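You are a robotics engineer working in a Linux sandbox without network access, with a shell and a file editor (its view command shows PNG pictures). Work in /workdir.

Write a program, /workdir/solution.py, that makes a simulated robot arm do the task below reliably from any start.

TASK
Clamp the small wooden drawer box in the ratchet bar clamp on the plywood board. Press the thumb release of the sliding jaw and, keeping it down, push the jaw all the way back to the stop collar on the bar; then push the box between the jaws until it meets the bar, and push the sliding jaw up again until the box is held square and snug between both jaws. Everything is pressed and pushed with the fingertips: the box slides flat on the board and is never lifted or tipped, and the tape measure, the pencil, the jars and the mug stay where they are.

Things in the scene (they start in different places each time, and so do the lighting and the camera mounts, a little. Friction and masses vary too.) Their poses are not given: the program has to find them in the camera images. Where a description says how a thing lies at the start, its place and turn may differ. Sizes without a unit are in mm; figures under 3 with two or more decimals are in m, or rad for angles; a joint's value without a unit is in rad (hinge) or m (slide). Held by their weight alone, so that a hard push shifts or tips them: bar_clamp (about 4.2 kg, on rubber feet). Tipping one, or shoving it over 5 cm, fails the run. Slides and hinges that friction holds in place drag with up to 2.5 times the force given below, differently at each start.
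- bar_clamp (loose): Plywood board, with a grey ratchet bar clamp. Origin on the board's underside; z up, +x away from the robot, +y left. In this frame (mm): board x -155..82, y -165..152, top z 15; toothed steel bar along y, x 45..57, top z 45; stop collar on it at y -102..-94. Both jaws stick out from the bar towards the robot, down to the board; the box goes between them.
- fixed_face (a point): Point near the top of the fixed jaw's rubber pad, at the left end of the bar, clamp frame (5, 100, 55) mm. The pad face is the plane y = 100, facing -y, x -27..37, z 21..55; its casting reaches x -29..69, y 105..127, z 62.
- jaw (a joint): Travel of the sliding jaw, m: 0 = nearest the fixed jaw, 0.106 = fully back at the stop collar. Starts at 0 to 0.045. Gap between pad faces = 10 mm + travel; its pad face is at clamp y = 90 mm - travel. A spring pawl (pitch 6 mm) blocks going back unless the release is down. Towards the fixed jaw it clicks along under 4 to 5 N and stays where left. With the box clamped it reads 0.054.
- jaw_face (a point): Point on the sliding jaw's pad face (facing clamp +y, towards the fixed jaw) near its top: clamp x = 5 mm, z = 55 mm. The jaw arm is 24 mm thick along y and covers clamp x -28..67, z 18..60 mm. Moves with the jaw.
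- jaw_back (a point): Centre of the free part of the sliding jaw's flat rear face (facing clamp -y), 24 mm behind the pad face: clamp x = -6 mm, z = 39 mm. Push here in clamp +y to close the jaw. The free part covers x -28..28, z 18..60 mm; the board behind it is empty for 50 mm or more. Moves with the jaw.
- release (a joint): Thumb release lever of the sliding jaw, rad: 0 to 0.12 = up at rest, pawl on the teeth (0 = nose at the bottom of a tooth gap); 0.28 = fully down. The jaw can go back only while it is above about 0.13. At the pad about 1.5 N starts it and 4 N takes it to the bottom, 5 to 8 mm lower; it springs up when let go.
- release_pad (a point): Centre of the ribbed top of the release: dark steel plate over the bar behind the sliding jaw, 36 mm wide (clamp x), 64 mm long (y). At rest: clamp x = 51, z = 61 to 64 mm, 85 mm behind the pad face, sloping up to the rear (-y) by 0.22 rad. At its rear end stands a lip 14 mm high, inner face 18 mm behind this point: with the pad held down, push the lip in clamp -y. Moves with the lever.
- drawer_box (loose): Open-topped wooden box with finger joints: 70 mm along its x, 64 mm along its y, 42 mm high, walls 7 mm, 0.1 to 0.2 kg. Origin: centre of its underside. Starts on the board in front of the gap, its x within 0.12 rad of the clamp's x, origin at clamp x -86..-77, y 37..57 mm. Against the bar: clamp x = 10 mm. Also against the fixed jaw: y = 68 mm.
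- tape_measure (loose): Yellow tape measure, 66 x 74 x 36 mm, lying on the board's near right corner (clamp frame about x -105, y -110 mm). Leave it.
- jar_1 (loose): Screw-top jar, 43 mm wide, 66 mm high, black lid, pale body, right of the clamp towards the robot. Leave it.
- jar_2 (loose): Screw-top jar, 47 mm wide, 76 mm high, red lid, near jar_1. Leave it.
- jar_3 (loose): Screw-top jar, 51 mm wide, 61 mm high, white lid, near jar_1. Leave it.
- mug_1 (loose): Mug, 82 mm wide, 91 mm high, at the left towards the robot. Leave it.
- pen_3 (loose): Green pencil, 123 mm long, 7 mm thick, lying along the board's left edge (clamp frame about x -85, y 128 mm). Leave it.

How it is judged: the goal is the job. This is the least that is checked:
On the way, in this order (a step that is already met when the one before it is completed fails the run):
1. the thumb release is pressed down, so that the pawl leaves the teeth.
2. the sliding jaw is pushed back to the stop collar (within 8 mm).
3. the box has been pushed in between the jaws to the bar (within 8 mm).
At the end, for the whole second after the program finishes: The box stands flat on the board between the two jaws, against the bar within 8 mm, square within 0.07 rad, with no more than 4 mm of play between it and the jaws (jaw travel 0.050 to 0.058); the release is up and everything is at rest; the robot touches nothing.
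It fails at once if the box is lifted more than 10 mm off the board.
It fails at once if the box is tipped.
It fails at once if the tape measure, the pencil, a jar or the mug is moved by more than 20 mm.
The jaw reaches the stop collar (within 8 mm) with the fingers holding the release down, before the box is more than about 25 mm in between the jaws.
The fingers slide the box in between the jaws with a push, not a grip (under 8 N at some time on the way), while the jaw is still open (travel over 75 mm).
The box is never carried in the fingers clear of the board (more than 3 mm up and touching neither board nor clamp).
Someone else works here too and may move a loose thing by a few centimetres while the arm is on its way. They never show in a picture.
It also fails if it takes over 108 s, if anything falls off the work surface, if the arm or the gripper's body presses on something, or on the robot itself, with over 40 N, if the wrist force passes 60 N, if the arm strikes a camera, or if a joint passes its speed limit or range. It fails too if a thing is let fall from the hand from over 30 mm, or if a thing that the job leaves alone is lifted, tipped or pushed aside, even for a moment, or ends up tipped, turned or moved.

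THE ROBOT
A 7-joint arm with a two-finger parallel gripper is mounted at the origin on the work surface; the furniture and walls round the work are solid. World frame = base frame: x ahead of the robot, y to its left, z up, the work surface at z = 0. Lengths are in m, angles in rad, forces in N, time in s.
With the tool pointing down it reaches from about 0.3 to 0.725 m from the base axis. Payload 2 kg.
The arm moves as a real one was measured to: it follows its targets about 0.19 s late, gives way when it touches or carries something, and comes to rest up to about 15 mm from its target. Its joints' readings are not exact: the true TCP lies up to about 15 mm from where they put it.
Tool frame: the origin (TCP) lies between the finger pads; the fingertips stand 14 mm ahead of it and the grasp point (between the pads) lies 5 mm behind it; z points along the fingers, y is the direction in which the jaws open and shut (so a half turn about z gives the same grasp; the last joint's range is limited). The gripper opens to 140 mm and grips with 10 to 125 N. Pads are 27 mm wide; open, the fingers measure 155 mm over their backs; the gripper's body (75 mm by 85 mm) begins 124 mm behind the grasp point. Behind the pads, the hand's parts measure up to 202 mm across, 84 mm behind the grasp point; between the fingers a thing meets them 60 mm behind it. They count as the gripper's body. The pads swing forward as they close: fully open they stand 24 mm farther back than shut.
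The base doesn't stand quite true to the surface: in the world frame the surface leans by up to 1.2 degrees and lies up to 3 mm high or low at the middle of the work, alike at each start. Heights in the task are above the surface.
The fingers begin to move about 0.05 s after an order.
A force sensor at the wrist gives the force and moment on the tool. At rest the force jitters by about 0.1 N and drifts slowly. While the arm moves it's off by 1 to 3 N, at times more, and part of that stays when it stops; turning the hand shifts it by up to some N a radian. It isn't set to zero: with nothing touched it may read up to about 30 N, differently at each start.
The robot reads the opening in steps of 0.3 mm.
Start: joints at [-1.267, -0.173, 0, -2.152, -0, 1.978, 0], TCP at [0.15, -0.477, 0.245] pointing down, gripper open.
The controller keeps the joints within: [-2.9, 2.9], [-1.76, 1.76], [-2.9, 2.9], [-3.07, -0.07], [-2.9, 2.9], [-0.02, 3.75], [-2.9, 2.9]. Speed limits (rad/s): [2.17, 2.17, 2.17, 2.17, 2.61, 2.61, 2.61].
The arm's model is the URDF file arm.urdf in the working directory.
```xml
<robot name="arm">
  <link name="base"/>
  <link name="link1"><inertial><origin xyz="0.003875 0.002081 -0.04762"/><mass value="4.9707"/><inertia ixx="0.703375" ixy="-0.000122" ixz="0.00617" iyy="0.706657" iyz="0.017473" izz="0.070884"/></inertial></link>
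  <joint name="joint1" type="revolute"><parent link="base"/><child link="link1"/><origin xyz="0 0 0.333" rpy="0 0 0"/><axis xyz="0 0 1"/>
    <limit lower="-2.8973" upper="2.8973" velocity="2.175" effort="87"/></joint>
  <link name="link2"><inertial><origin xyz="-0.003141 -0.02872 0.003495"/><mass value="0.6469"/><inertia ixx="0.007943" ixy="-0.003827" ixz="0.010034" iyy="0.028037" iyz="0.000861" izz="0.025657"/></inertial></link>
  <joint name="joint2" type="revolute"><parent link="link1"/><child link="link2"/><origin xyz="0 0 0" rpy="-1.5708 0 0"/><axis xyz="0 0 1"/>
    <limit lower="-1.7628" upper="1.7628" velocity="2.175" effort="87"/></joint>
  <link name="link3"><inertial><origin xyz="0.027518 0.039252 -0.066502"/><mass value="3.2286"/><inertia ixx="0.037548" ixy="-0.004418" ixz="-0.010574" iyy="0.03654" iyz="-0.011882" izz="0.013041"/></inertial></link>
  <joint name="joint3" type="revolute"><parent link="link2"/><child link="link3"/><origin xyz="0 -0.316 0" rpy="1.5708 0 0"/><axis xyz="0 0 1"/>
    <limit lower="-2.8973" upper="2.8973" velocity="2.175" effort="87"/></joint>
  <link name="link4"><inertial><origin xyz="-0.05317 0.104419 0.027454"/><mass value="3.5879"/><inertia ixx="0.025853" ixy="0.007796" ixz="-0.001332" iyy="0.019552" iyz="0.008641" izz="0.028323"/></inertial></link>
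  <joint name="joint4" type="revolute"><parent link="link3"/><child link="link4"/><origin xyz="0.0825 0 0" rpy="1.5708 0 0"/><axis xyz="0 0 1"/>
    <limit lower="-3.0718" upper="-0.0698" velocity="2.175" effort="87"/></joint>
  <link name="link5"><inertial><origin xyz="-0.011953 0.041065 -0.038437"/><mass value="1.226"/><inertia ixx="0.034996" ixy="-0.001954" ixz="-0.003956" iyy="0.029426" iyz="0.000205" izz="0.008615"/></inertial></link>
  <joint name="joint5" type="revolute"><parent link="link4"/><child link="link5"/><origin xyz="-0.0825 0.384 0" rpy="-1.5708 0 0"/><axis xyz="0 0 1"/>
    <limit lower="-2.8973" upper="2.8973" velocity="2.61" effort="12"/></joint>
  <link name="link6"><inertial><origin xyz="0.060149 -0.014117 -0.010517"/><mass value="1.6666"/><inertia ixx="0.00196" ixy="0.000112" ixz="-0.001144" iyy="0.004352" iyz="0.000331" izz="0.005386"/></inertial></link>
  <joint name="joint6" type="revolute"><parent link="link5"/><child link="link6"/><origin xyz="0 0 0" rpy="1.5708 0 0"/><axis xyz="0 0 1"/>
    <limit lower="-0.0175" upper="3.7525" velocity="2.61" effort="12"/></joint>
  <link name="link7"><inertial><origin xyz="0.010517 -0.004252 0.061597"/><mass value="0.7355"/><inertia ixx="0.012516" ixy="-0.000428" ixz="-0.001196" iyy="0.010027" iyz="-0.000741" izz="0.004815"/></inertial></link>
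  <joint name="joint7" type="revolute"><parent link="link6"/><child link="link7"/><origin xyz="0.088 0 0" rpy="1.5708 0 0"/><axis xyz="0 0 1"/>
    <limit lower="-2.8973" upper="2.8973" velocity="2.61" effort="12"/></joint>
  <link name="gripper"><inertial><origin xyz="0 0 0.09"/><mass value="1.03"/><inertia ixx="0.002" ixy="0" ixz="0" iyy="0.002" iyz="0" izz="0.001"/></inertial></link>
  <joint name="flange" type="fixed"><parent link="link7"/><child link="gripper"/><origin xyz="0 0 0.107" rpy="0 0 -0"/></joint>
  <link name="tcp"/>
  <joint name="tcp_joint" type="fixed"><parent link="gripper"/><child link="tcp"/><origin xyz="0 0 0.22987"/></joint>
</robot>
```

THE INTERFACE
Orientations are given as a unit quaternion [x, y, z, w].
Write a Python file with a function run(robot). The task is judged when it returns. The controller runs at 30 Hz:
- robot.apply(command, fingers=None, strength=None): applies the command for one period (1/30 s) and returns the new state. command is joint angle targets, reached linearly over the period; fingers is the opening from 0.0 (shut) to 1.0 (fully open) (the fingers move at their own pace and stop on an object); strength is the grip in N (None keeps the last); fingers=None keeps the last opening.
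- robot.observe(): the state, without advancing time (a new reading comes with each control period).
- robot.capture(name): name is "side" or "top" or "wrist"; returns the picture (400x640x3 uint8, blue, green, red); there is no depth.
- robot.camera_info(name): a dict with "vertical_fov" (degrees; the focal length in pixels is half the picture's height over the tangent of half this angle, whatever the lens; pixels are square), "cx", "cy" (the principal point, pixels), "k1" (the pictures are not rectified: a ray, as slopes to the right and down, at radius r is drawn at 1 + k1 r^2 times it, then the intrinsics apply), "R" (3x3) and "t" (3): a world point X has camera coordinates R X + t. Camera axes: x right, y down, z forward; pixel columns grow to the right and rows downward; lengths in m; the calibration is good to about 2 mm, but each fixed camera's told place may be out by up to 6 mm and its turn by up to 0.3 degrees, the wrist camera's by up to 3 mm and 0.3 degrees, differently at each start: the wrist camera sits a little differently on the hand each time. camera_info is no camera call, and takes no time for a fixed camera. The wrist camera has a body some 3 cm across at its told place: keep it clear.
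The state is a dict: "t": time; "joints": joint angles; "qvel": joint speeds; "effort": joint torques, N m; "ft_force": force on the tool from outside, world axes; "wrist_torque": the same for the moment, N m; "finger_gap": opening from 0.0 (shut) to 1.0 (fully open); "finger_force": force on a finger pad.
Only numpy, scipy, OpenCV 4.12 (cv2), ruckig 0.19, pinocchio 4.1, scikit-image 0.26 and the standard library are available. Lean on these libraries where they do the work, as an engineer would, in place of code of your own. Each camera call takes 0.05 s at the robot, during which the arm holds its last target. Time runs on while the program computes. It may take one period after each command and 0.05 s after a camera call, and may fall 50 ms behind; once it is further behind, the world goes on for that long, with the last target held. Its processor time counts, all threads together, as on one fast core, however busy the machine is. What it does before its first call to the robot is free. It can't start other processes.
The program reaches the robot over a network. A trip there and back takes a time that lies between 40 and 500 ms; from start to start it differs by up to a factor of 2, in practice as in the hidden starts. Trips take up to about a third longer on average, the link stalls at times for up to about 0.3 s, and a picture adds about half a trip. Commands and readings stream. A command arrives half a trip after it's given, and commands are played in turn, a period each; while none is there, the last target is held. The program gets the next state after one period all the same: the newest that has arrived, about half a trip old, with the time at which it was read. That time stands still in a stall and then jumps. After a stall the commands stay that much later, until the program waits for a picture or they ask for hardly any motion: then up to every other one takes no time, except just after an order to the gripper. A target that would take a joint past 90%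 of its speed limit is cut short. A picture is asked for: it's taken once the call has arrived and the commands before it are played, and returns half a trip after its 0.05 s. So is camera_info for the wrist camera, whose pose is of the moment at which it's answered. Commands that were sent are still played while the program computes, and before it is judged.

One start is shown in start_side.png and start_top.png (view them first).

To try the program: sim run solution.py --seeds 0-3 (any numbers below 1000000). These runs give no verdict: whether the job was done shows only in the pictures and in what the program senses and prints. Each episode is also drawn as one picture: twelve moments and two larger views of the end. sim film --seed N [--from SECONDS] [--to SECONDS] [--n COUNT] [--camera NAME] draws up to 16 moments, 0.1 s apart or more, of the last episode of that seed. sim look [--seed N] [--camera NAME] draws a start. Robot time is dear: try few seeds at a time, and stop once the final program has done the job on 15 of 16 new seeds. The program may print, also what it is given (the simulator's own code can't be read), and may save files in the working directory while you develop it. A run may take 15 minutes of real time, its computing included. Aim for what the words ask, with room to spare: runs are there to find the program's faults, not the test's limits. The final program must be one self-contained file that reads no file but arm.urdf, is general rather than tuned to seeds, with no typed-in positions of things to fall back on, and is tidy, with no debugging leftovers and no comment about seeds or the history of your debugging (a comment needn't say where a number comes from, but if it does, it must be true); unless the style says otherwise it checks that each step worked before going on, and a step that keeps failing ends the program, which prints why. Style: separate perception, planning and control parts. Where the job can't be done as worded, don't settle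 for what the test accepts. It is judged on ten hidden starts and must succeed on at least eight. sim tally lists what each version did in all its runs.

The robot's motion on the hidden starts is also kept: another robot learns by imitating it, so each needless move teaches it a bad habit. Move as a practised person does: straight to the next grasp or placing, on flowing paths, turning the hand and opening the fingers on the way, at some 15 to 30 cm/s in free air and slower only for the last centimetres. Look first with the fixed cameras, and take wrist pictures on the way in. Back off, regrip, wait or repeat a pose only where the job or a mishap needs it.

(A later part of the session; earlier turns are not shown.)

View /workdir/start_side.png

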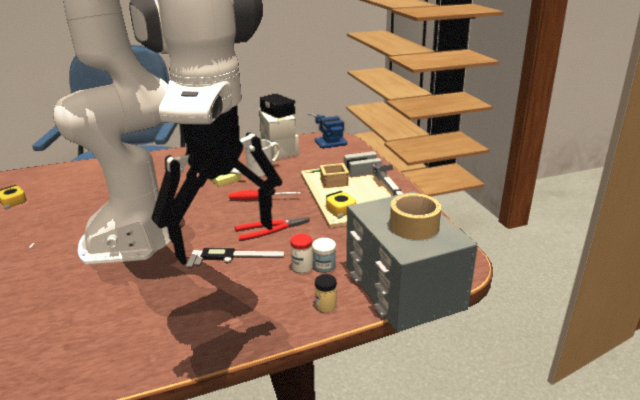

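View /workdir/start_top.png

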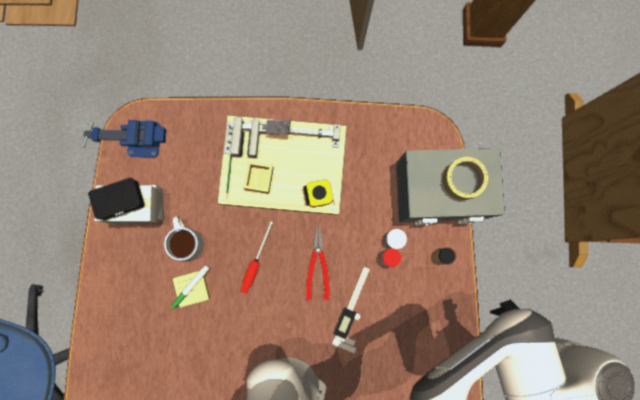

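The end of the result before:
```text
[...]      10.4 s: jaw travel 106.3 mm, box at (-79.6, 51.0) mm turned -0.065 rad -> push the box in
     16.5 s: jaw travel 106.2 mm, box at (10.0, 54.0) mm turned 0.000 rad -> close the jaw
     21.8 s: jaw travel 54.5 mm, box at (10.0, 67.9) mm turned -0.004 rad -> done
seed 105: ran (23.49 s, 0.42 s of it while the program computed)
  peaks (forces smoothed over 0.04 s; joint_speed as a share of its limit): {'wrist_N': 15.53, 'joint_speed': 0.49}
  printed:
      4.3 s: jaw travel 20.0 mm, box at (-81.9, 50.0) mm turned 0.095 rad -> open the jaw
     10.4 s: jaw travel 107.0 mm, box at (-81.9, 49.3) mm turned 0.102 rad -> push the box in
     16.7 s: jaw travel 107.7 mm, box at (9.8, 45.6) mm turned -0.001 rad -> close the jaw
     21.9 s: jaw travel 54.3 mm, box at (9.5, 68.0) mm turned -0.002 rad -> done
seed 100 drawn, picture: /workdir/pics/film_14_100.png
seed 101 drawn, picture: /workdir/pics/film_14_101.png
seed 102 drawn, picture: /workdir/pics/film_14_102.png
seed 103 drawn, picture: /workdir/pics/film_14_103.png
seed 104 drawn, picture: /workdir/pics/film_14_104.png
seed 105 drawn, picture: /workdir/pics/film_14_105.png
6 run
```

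```bash
cd /workdir; sim film --seed 105 --from 5.6 --to 21 --n 16 --camera wrist; cp $(ls -t pics/part_* | head -1) /tmp/a.png; sim run solution.py --seeds 106-115
```

View /tmp/a.png

```text
picture: /workdir/pics/part_2_105.png
seed 106: ran (24.06 s, 0.43 s of it while the program computed)
  peaks (forces smoothed over 0.04 s; joint_speed as a share of its limit): {'wrist_N': 13.49, 'joint_speed': 0.47}
  printed:
      4.8 s: jaw travel 30.1 mm, box at (-83.8, 39.6) mm turned 0.039 rad -> open the jaw
     11.0 s: jaw travel 106.3 mm, box at (-83.8, 39.7) mm turned 0.034 rad -> push the box in
     17.1 s: jaw travel 107.3 mm, box at (10.1, 38.1) mm turned -0.001 rad -> close the jaw
     22.4 s: jaw travel 53.9 mm, box at (10.1, 68.2) mm turned -0.002 rad -> done
seed 107: ran (24.16 s, 0.42 s of it while the program computed)
  peaks (forces smoothed over 0.04 s; joint_speed as a share of its limit): {'wrist_N': 14.95, 'joint_speed': 0.49}
  printed:
      4.5 s: jaw travel 13.6 mm, box at (-81.7, 37.9) mm turned 0.116 rad -> open the jaw
     11.0 s: jaw travel 106.9 mm, box at (-82.1, 37.6) mm turned 0.117 rad -> push the box in
     17.1 s: jaw travel 107.9 mm, box at (9.7, 35.9) mm turned -0.003 rad -> close the jaw
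     22.5 s: jaw travel 53.8 mm, box at (9.5, 68.5) mm turned -0.000 rad -> done
seed 108: ran (25.43 s, 0.44 s of it while the program computed)
  peaks (forces smoothed over 0.04 s; joint_speed as a share of its limit): {'wrist_N': 14.12, 'joint_speed': 0.47}
  printed:
      5.0 s: jaw travel 5.0 mm, box at (-82.9, 52.6) mm turned 0.040 rad -> open the jaw
     12.0 s: jaw travel 106.6 mm, box at (-83.1, 52.3) mm turned 0.036 rad -> push the box in
     18.4 s: jaw travel 106.2 mm, box at (10.1, 52.3) mm turned 0.002 rad -> close the jaw
     23.8 s: jaw travel 55.0 mm, box at (10.1, 67.2) mm turned -0.001 rad -> done
seed 109: ran (25.14 s, 0.46 s of it while the program computed)
  peaks (forces smoothed over 0.04 s; joint_speed as a share of its limit): {'wrist_N': 14.82, 'joint_speed': 0.46}
  printed:
      4.9 s: jaw travel 8.6 mm, box at (-77.8, 42.3) mm turned 0.077 rad -> open the jaw
     11.9 s: jaw travel 107.0 mm, box at (-78.0, 41.9) mm turned 0.074 rad -> push the box in
     18.0 s: jaw travel 107.9 mm, box at (9.6, 39.7) mm turned -0.003 rad -> close the jaw
     23.4 s: jaw travel 54.0 mm, box at (9.5, 68.3) mm turned -0.001 rad -> done
seed 110: ran (22.82 s, 0.44 s of it while the program computed)
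  peaks (forces smoothed over 0.04 s; joint_speed as a share of its limit): {'wrist_N': 14.87, 'joint_speed': 0.48}
  printed:
      4.3 s: jaw travel 19.6 mm, box at (-83.9, 53.7) mm turned 0.050 rad -> open the jaw
     10.4 s: jaw travel 107.2 mm, box at (-84.4, 53.2) mm turned 0.051 rad -> push the box in
     16.3 s: jaw travel 106.6 mm, box at (9.8, 52.8) mm turned 0.002 rad -> close the jaw
     21.2 s: jaw travel 54.7 mm, box at (9.7, 67.5) mm turned 0.000 rad -> done
seed 111: ran (24.54 s, 0.43 s of it while the program computed)
  peaks (forces smoothed over 0.04 s; joint_speed as a share of its limit): {'wrist_N': 15.11, 'joint_speed': 0.47}
  printed:
      4.4 s: jaw travel 14.8 mm, box at (-79.2, 38.6) mm turned 0.112 rad -> open the jaw
     11.3 s: jaw travel 106.5 mm, box at (-79.5, 38.4) mm turned 0.112 rad -> push the box in
     17.4 s: jaw travel 107.5 mm, box at (10.0, 35.9) mm turned -0.002 rad -> close the jaw
     22.9 s: jaw travel 54.7 mm, box at (10.5, 67.7) mm turned -0.000 rad -> done
seed 112: ran (22.22 s, 0.42 s of it while the program computed)
  peaks (forces smoothed over 0.04 s; joint_speed as a share of its limit): {'wrist_N': 12.92, 'joint_speed': 0.48}
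  printed:
      4.1 s: jaw travel 32.9 mm, box at (-78.5, 40.5) mm turned -0.067 rad -> open the jaw
     10.2 s: jaw travel 107.1 mm, box at (-78.6, 40.6) mm turned -0.067 rad -> push the box in
     16.0 s: jaw travel 107.5 mm, box at (9.8, 43.0) mm turned -0.001 rad -> close the jaw
     20.7 s: jaw travel 54.7 mm, box at (9.6, 67.6) mm turned -0.002 rad -> done
seed 113: ran (23.82 s, 0.42 s of it while the program computed)
  peaks (forces smoothed over 0.04 s; joint_speed as a share of its limit): {'wrist_N': 15.35, 'joint_speed': 0.45}
  printed:
      4.4 s: jaw travel 22.5 mm, box at (-77.5, 45.2) mm turned -0.117 rad -> open the jaw
     11.0 s: jaw travel 107.1 mm, box at (-77.6, 44.8) mm turned -0.124 rad -> push the box in
     17.0 s: jaw travel 107.8 mm, box at (9.7, 47.4) mm turned -0.002 rad -> close the jaw
     22.2 s: jaw travel 54.8 mm, box at (9.8, 67.6) mm turned -0.003 rad -> done
seed 114: ran (24.07 s, 0.4 s of it while the program computed)
  peaks (forces smoothed over 0.04 s; joint_speed as a share of its limit): {'wrist_N': 14.47, 'joint_speed': 0.47}
  printed:
      4.6 s: jaw travel 18.0 mm, box at (-82.4, 48.7) mm turned 0.015 rad -> open the jaw
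     11.0 s: jaw travel 106.9 mm, box at (-82.8, 48.5) mm turned 0.017 rad -> push the box in
     17.3 s: jaw travel 107.7 mm, box at (10.0, 48.0) mm turned -0.001 rad -> close the jaw
     22.4 s: jaw travel 54.6 mm, box at (9.8, 67.8) mm turned -0.000 rad -> done
seed 115: ran (22.72 s, 0.44 s of it while the program computed)
  peaks (forces smoothed over 0.04 s; joint_speed as a share of its limit): {'wrist_N': 15.32, 'joint_speed': 0.52}
  printed:
      4.1 s: jaw travel 32.5 mm, box at (-83.7, 43.2) mm turned -0.078 rad -> open the jaw
     10.3 s: jaw travel 107.1 mm, box at (-83.2, 43.7) mm turned -0.076 rad -> push the box in
     16.1 s: jaw travel 107.9 mm, box at (9.8, 44.2) mm turned -0.003 rad -> close the jaw
     21.2 s: jaw travel 54.9 mm, box at (10.0, 67.3) mm turned -0.000 rad -> done
seed 106 drawn, picture: /workdir/pics/film_24_106.png
seed 107 drawn, picture: /workdir/pics/film_24_107.png
seed 108 drawn, picture: /workdir/pics/film_24_108.png
seed 109 drawn, picture: /workdir/pics/film_24_109.png
seed 110 drawn, picture: /workdir/pics/film_24_110.png
seed 111 drawn, picture: /workdir/pics/film_24_111.png
seed 112 drawn, picture: /workdir/pics/film_24_112.png
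seed 113 drawn, picture: /workdir/pics/film_24_113.png
seed 114 drawn, picture: /workdir/pics/film_24_114.png
seed 115 drawn, picture: /workdir/pics/film_24_115.png
10 run
```

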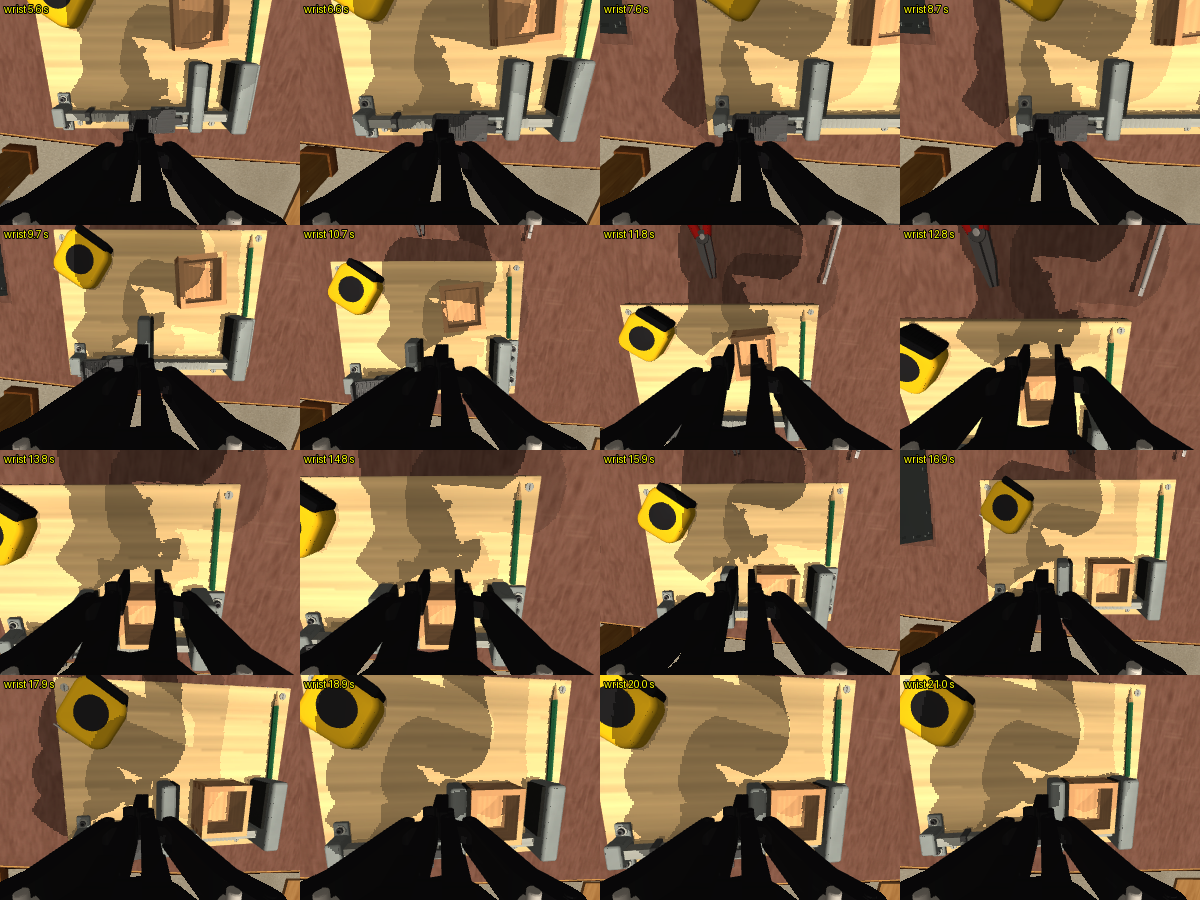

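```bash
cd /workdir; python3 -c "
import cv2,glob,numpy as np
F=[glob.glob(f'pics/film_*_{s}.png')[0] for s in range(100,116)]
I=[cv2.imread(f) for f in F]
W=[i[690:1060,70:540] for i in I]
cv2.imwrite('/tmp/a.png',np.vstack([np.hstack(W[k:k+4]) for k in range(0,16,4)]))
T=[cv2.resize(np.hstack([i[60:190,130:270],i[510:640,1030:1170]]),None,fx=1.7,fy=1.7,interpolation=cv2.INTER_CUBIC) for i in I]
cv2.imwrite('/tmp/b.png',np.vstack([np.hstack(T[k:k+4]) for k in range(0,16,4)]))"; sim tally; grep -n -i "seed\|debug\|pickle" solution.py; sed -n '725,830p' solution.py
```

View /tmp/a.png

View /tmp/b.png

```text
version 1, dev/probe1.py: 1 runs, on seeds 0; peak wrist force 1 N, highest fall 0 mm, largest shift of a thing to be left alone 0 mm
version 2, dev/logged.py: 1 runs, on seeds 0; peak wrist force 17 N, highest fall 0 mm, largest shift of a thing to be left alone 0 mm
version 3, dev/logged.py: 4 runs, on seeds 1-4; peak wrist force 18 N, highest fall 0 mm, largest shift of a thing to be left alone 0 mm
version 4, dev/logged.py: 2 runs, on seeds 1-2; peak wrist force 15 N, highest fall 0 mm, largest shift of a thing to be left alone 0 mm
version 5, solution.py as it stands: 16 runs, on seeds 100-115; peak wrist force 16 N, highest fall 0 mm, largest shift of a thing to be left alone 0 mm
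            self._step(target, sliding_force if index >= touch else 0)
            if np.linalg.norm(self.arm.exerted() - self.goal[FORCE]) > stroke.limit + self.OVERLOAD:
                return False
        return True

    def _seat(self):
        """Lean on the stop until the tips stand still under more force than sliding took."""
        history = deque(maxlen=8)
        for index in range(int(4 / DT)):
            firmer = 3.0 * int(index * DT / 1.4)
            self._step(self.goal, self.drag + self.stroke.seating + firmer)
            history.append((self.arm.state["t"], self._left()))
            (then, was), (now, left) = history[0], history[-1]
            surplus = self.arm.exerted() @ self.stroke.direction - self.drag
            still = now - then > 0.16 and abs(was - left) < 0.6 * MM
            if still and left < 7 * MM and surplus > 0.45 * self.stroke.seating:
                return True
            if left < -15 * MM:
                break
        return False


# --------------------------------------------------------------------------------- task

def look(arm, cameras, expected):
    """Inspect the scene from where the hand is; if that shows too little, from higher up."""
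    for tries_left in (2, 1, 0):
        try:
            scene = inspect(cameras.wrist(), expected)
            arm.tare()
            return scene
        except NotSeen:
            if not tries_left:
                raise
            higher = arm.setpoint.copy()
            higher[TIP] += expected.clamp.R @ mm(-15, -20, 60)
            arm.move([(higher, FAST)])


def next_step(scene):
    """The name of the step that the scene calls for, or None when the job is done."""
    x, y, yaw = scene.box
    jaw_open = scene.travel > TRAVEL_OPEN - 6 * MM
    snug = scene.travel < TRAVEL_CLAMPED + 3 * MM
    at_bar = x > BOX_CLAMPED[0] - 5.5 * MM
    if at_bar and snug and abs(yaw) < 0.05:
        return None
    if at_bar and not snug and abs(yaw) < 0.15:
        return "close the jaw"
    depth = x + BOX_HALF @ np.abs([np.cos(yaw), np.sin(yaw)]) - JAW_ENDS
    if not jaw_open:
        in_jaws_way = depth > -1 * MM and y < JAW_BACK[1] - scene.travel
        return "line up the box" if in_jaws_way else "open the jaw"
    in_lane = LANE[0] - 5 * MM < box_heel(scene.box)[1] < LANE[1] + 5 * MM
    return "push the box in" if in_lane or depth > 10 * MM else "line up the box"


def do_job(robot):
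    strokes = {"open the jaw": plan_open_jaw, "push the box in": plan_push_box,
               "close the jaw": plan_close_jaw}
    arm = Arm(robot)
    cameras = Cameras(robot, arm)
    scene = survey(cameras.overhead())
    arm.move(plan_arrival(arm.setpoint, scene))
    done = []
    while True:
        scene = look(arm, cameras, scene)
        step = next_step(scene)
        print(f"{arm.state['t']:5.1f} s: {scene} -> {step or 'done'}")
        if step is None:
            return
        if done.count(step) == 3 or arm.state["t"] > 92:
            raise TaskError(f"could not {step}: {scene}")
        done.append(step)
        if step in strokes:
            stroke = strokes[step](scene)
            if not Pusher(arm, stroke).run():
                print("the stop was not felt where it was expected")
            arm.move(plan_retreat(scene, stroke, arm.tip()))
        else:
            arm.move(plan_line_up_box(scene))


def run(robot):
    try:
        do_job(robot)
    except TaskError as error:
        print(f"Stopped: {error}")
```

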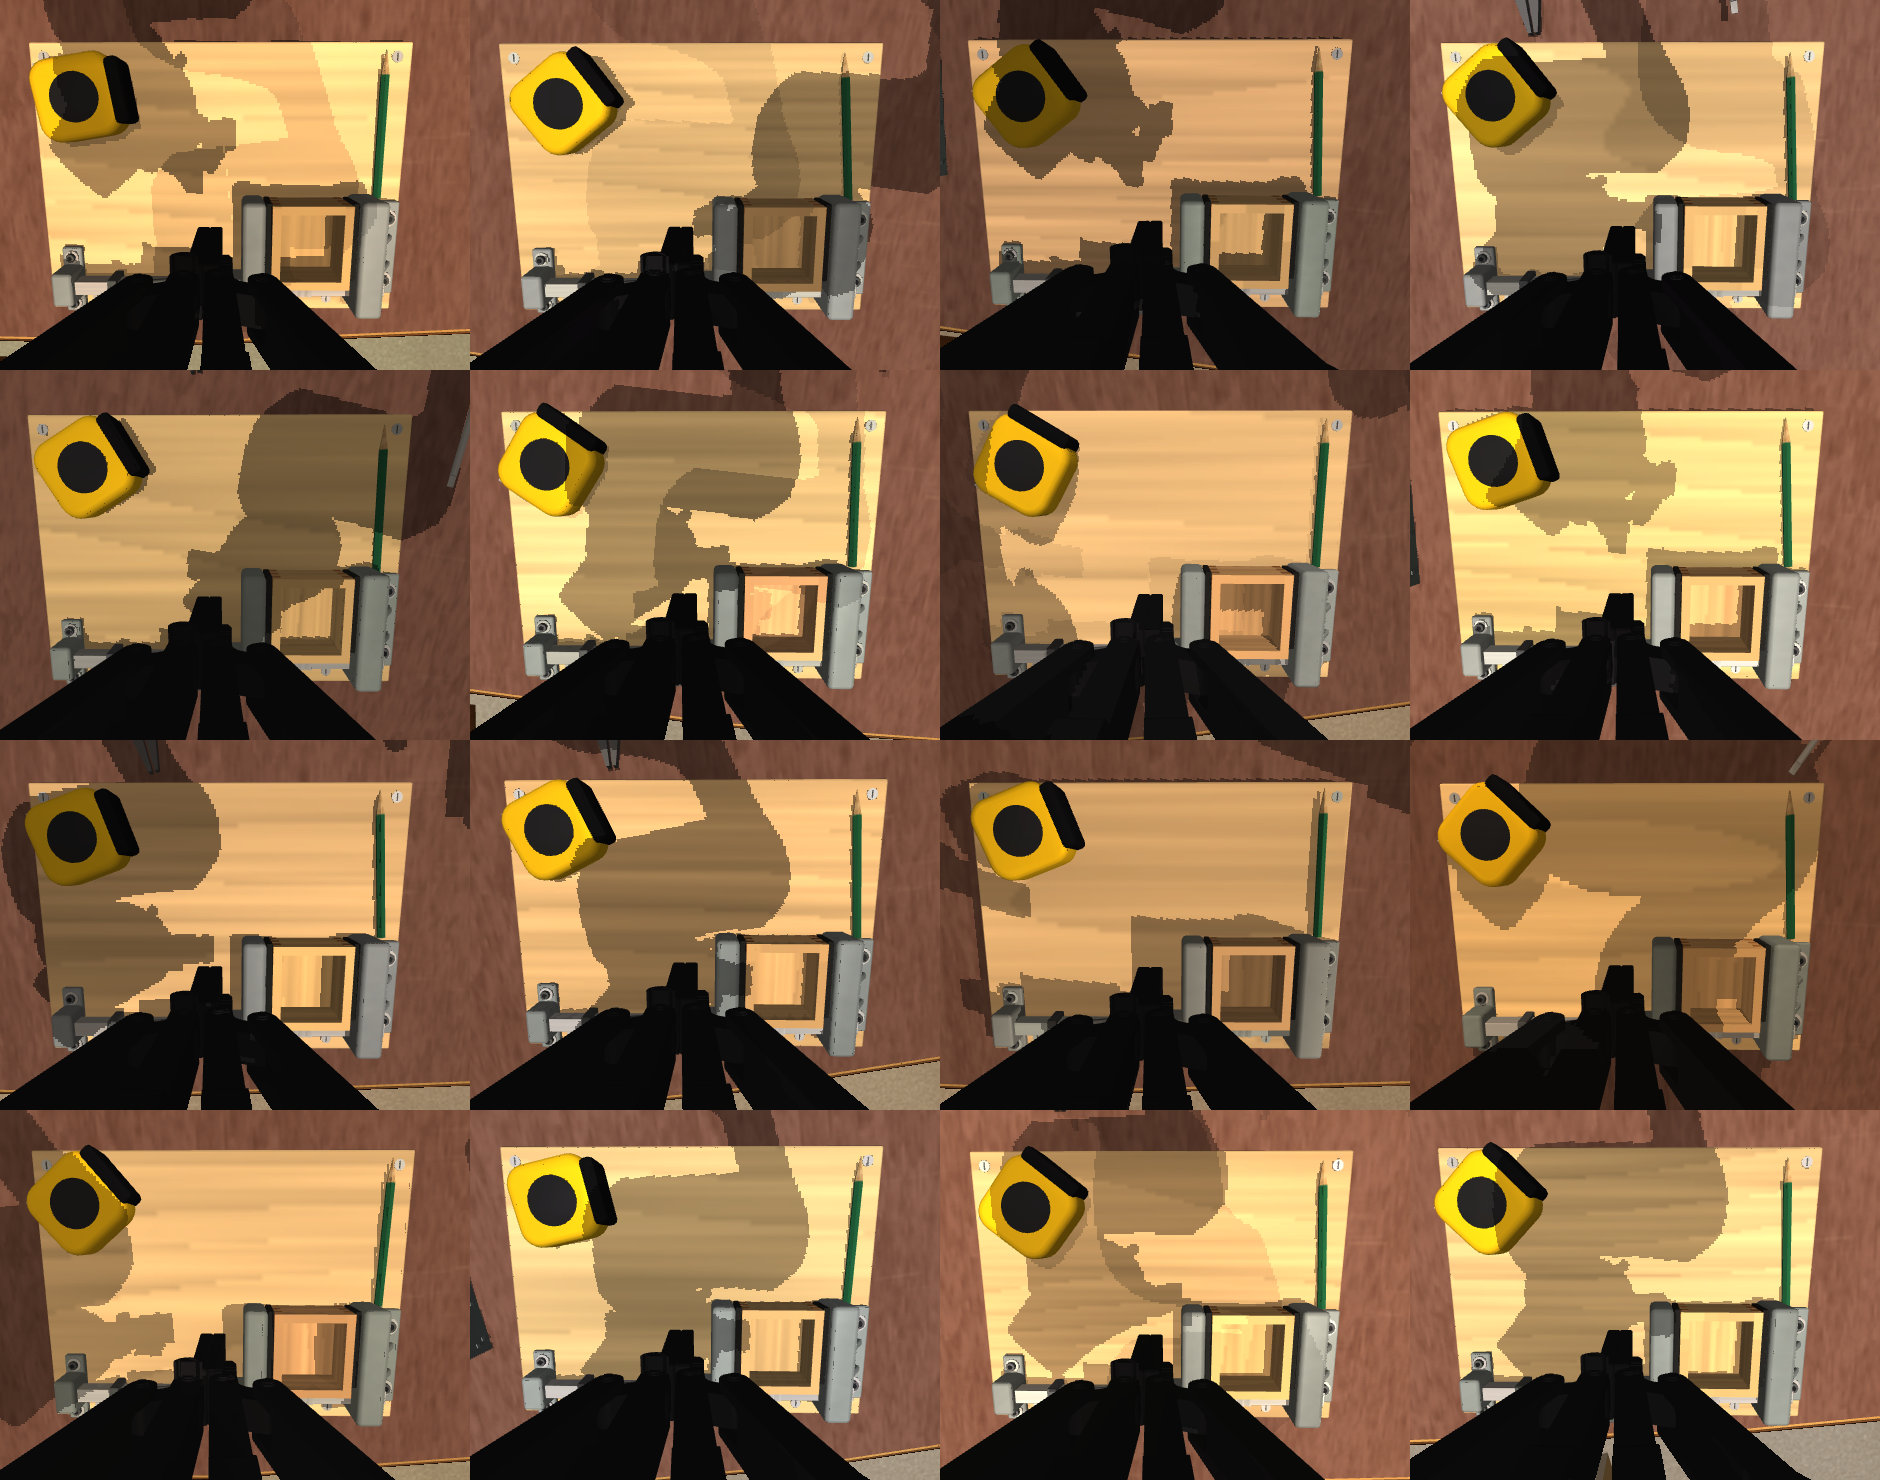

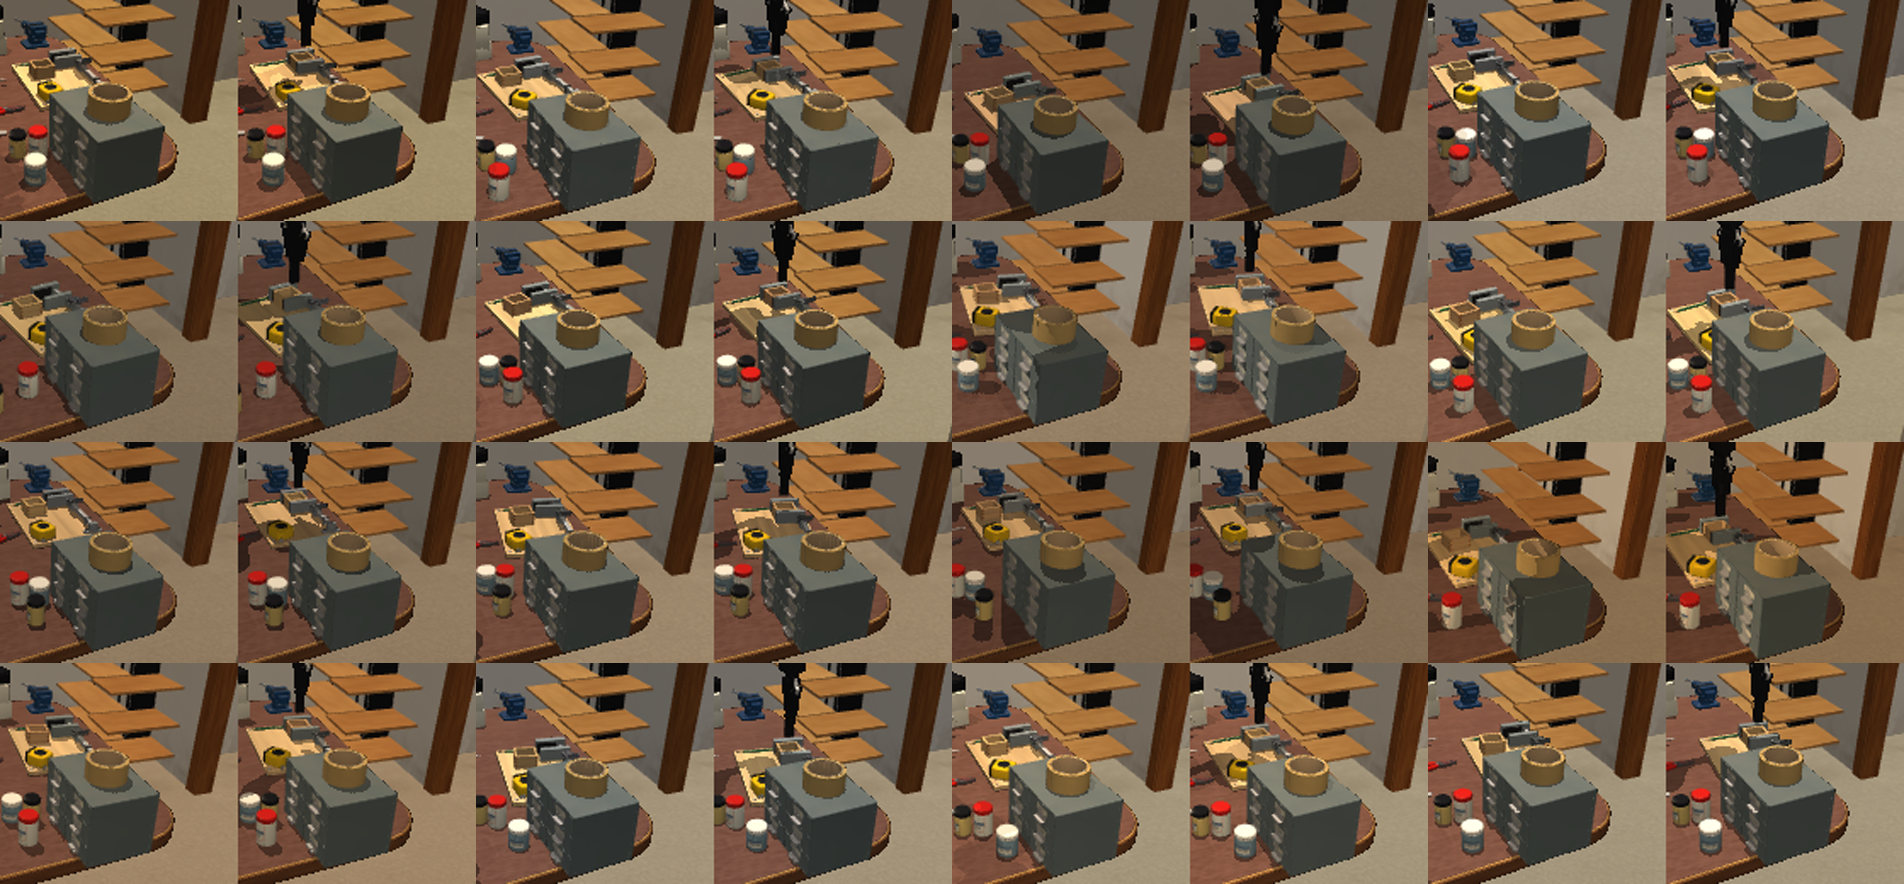

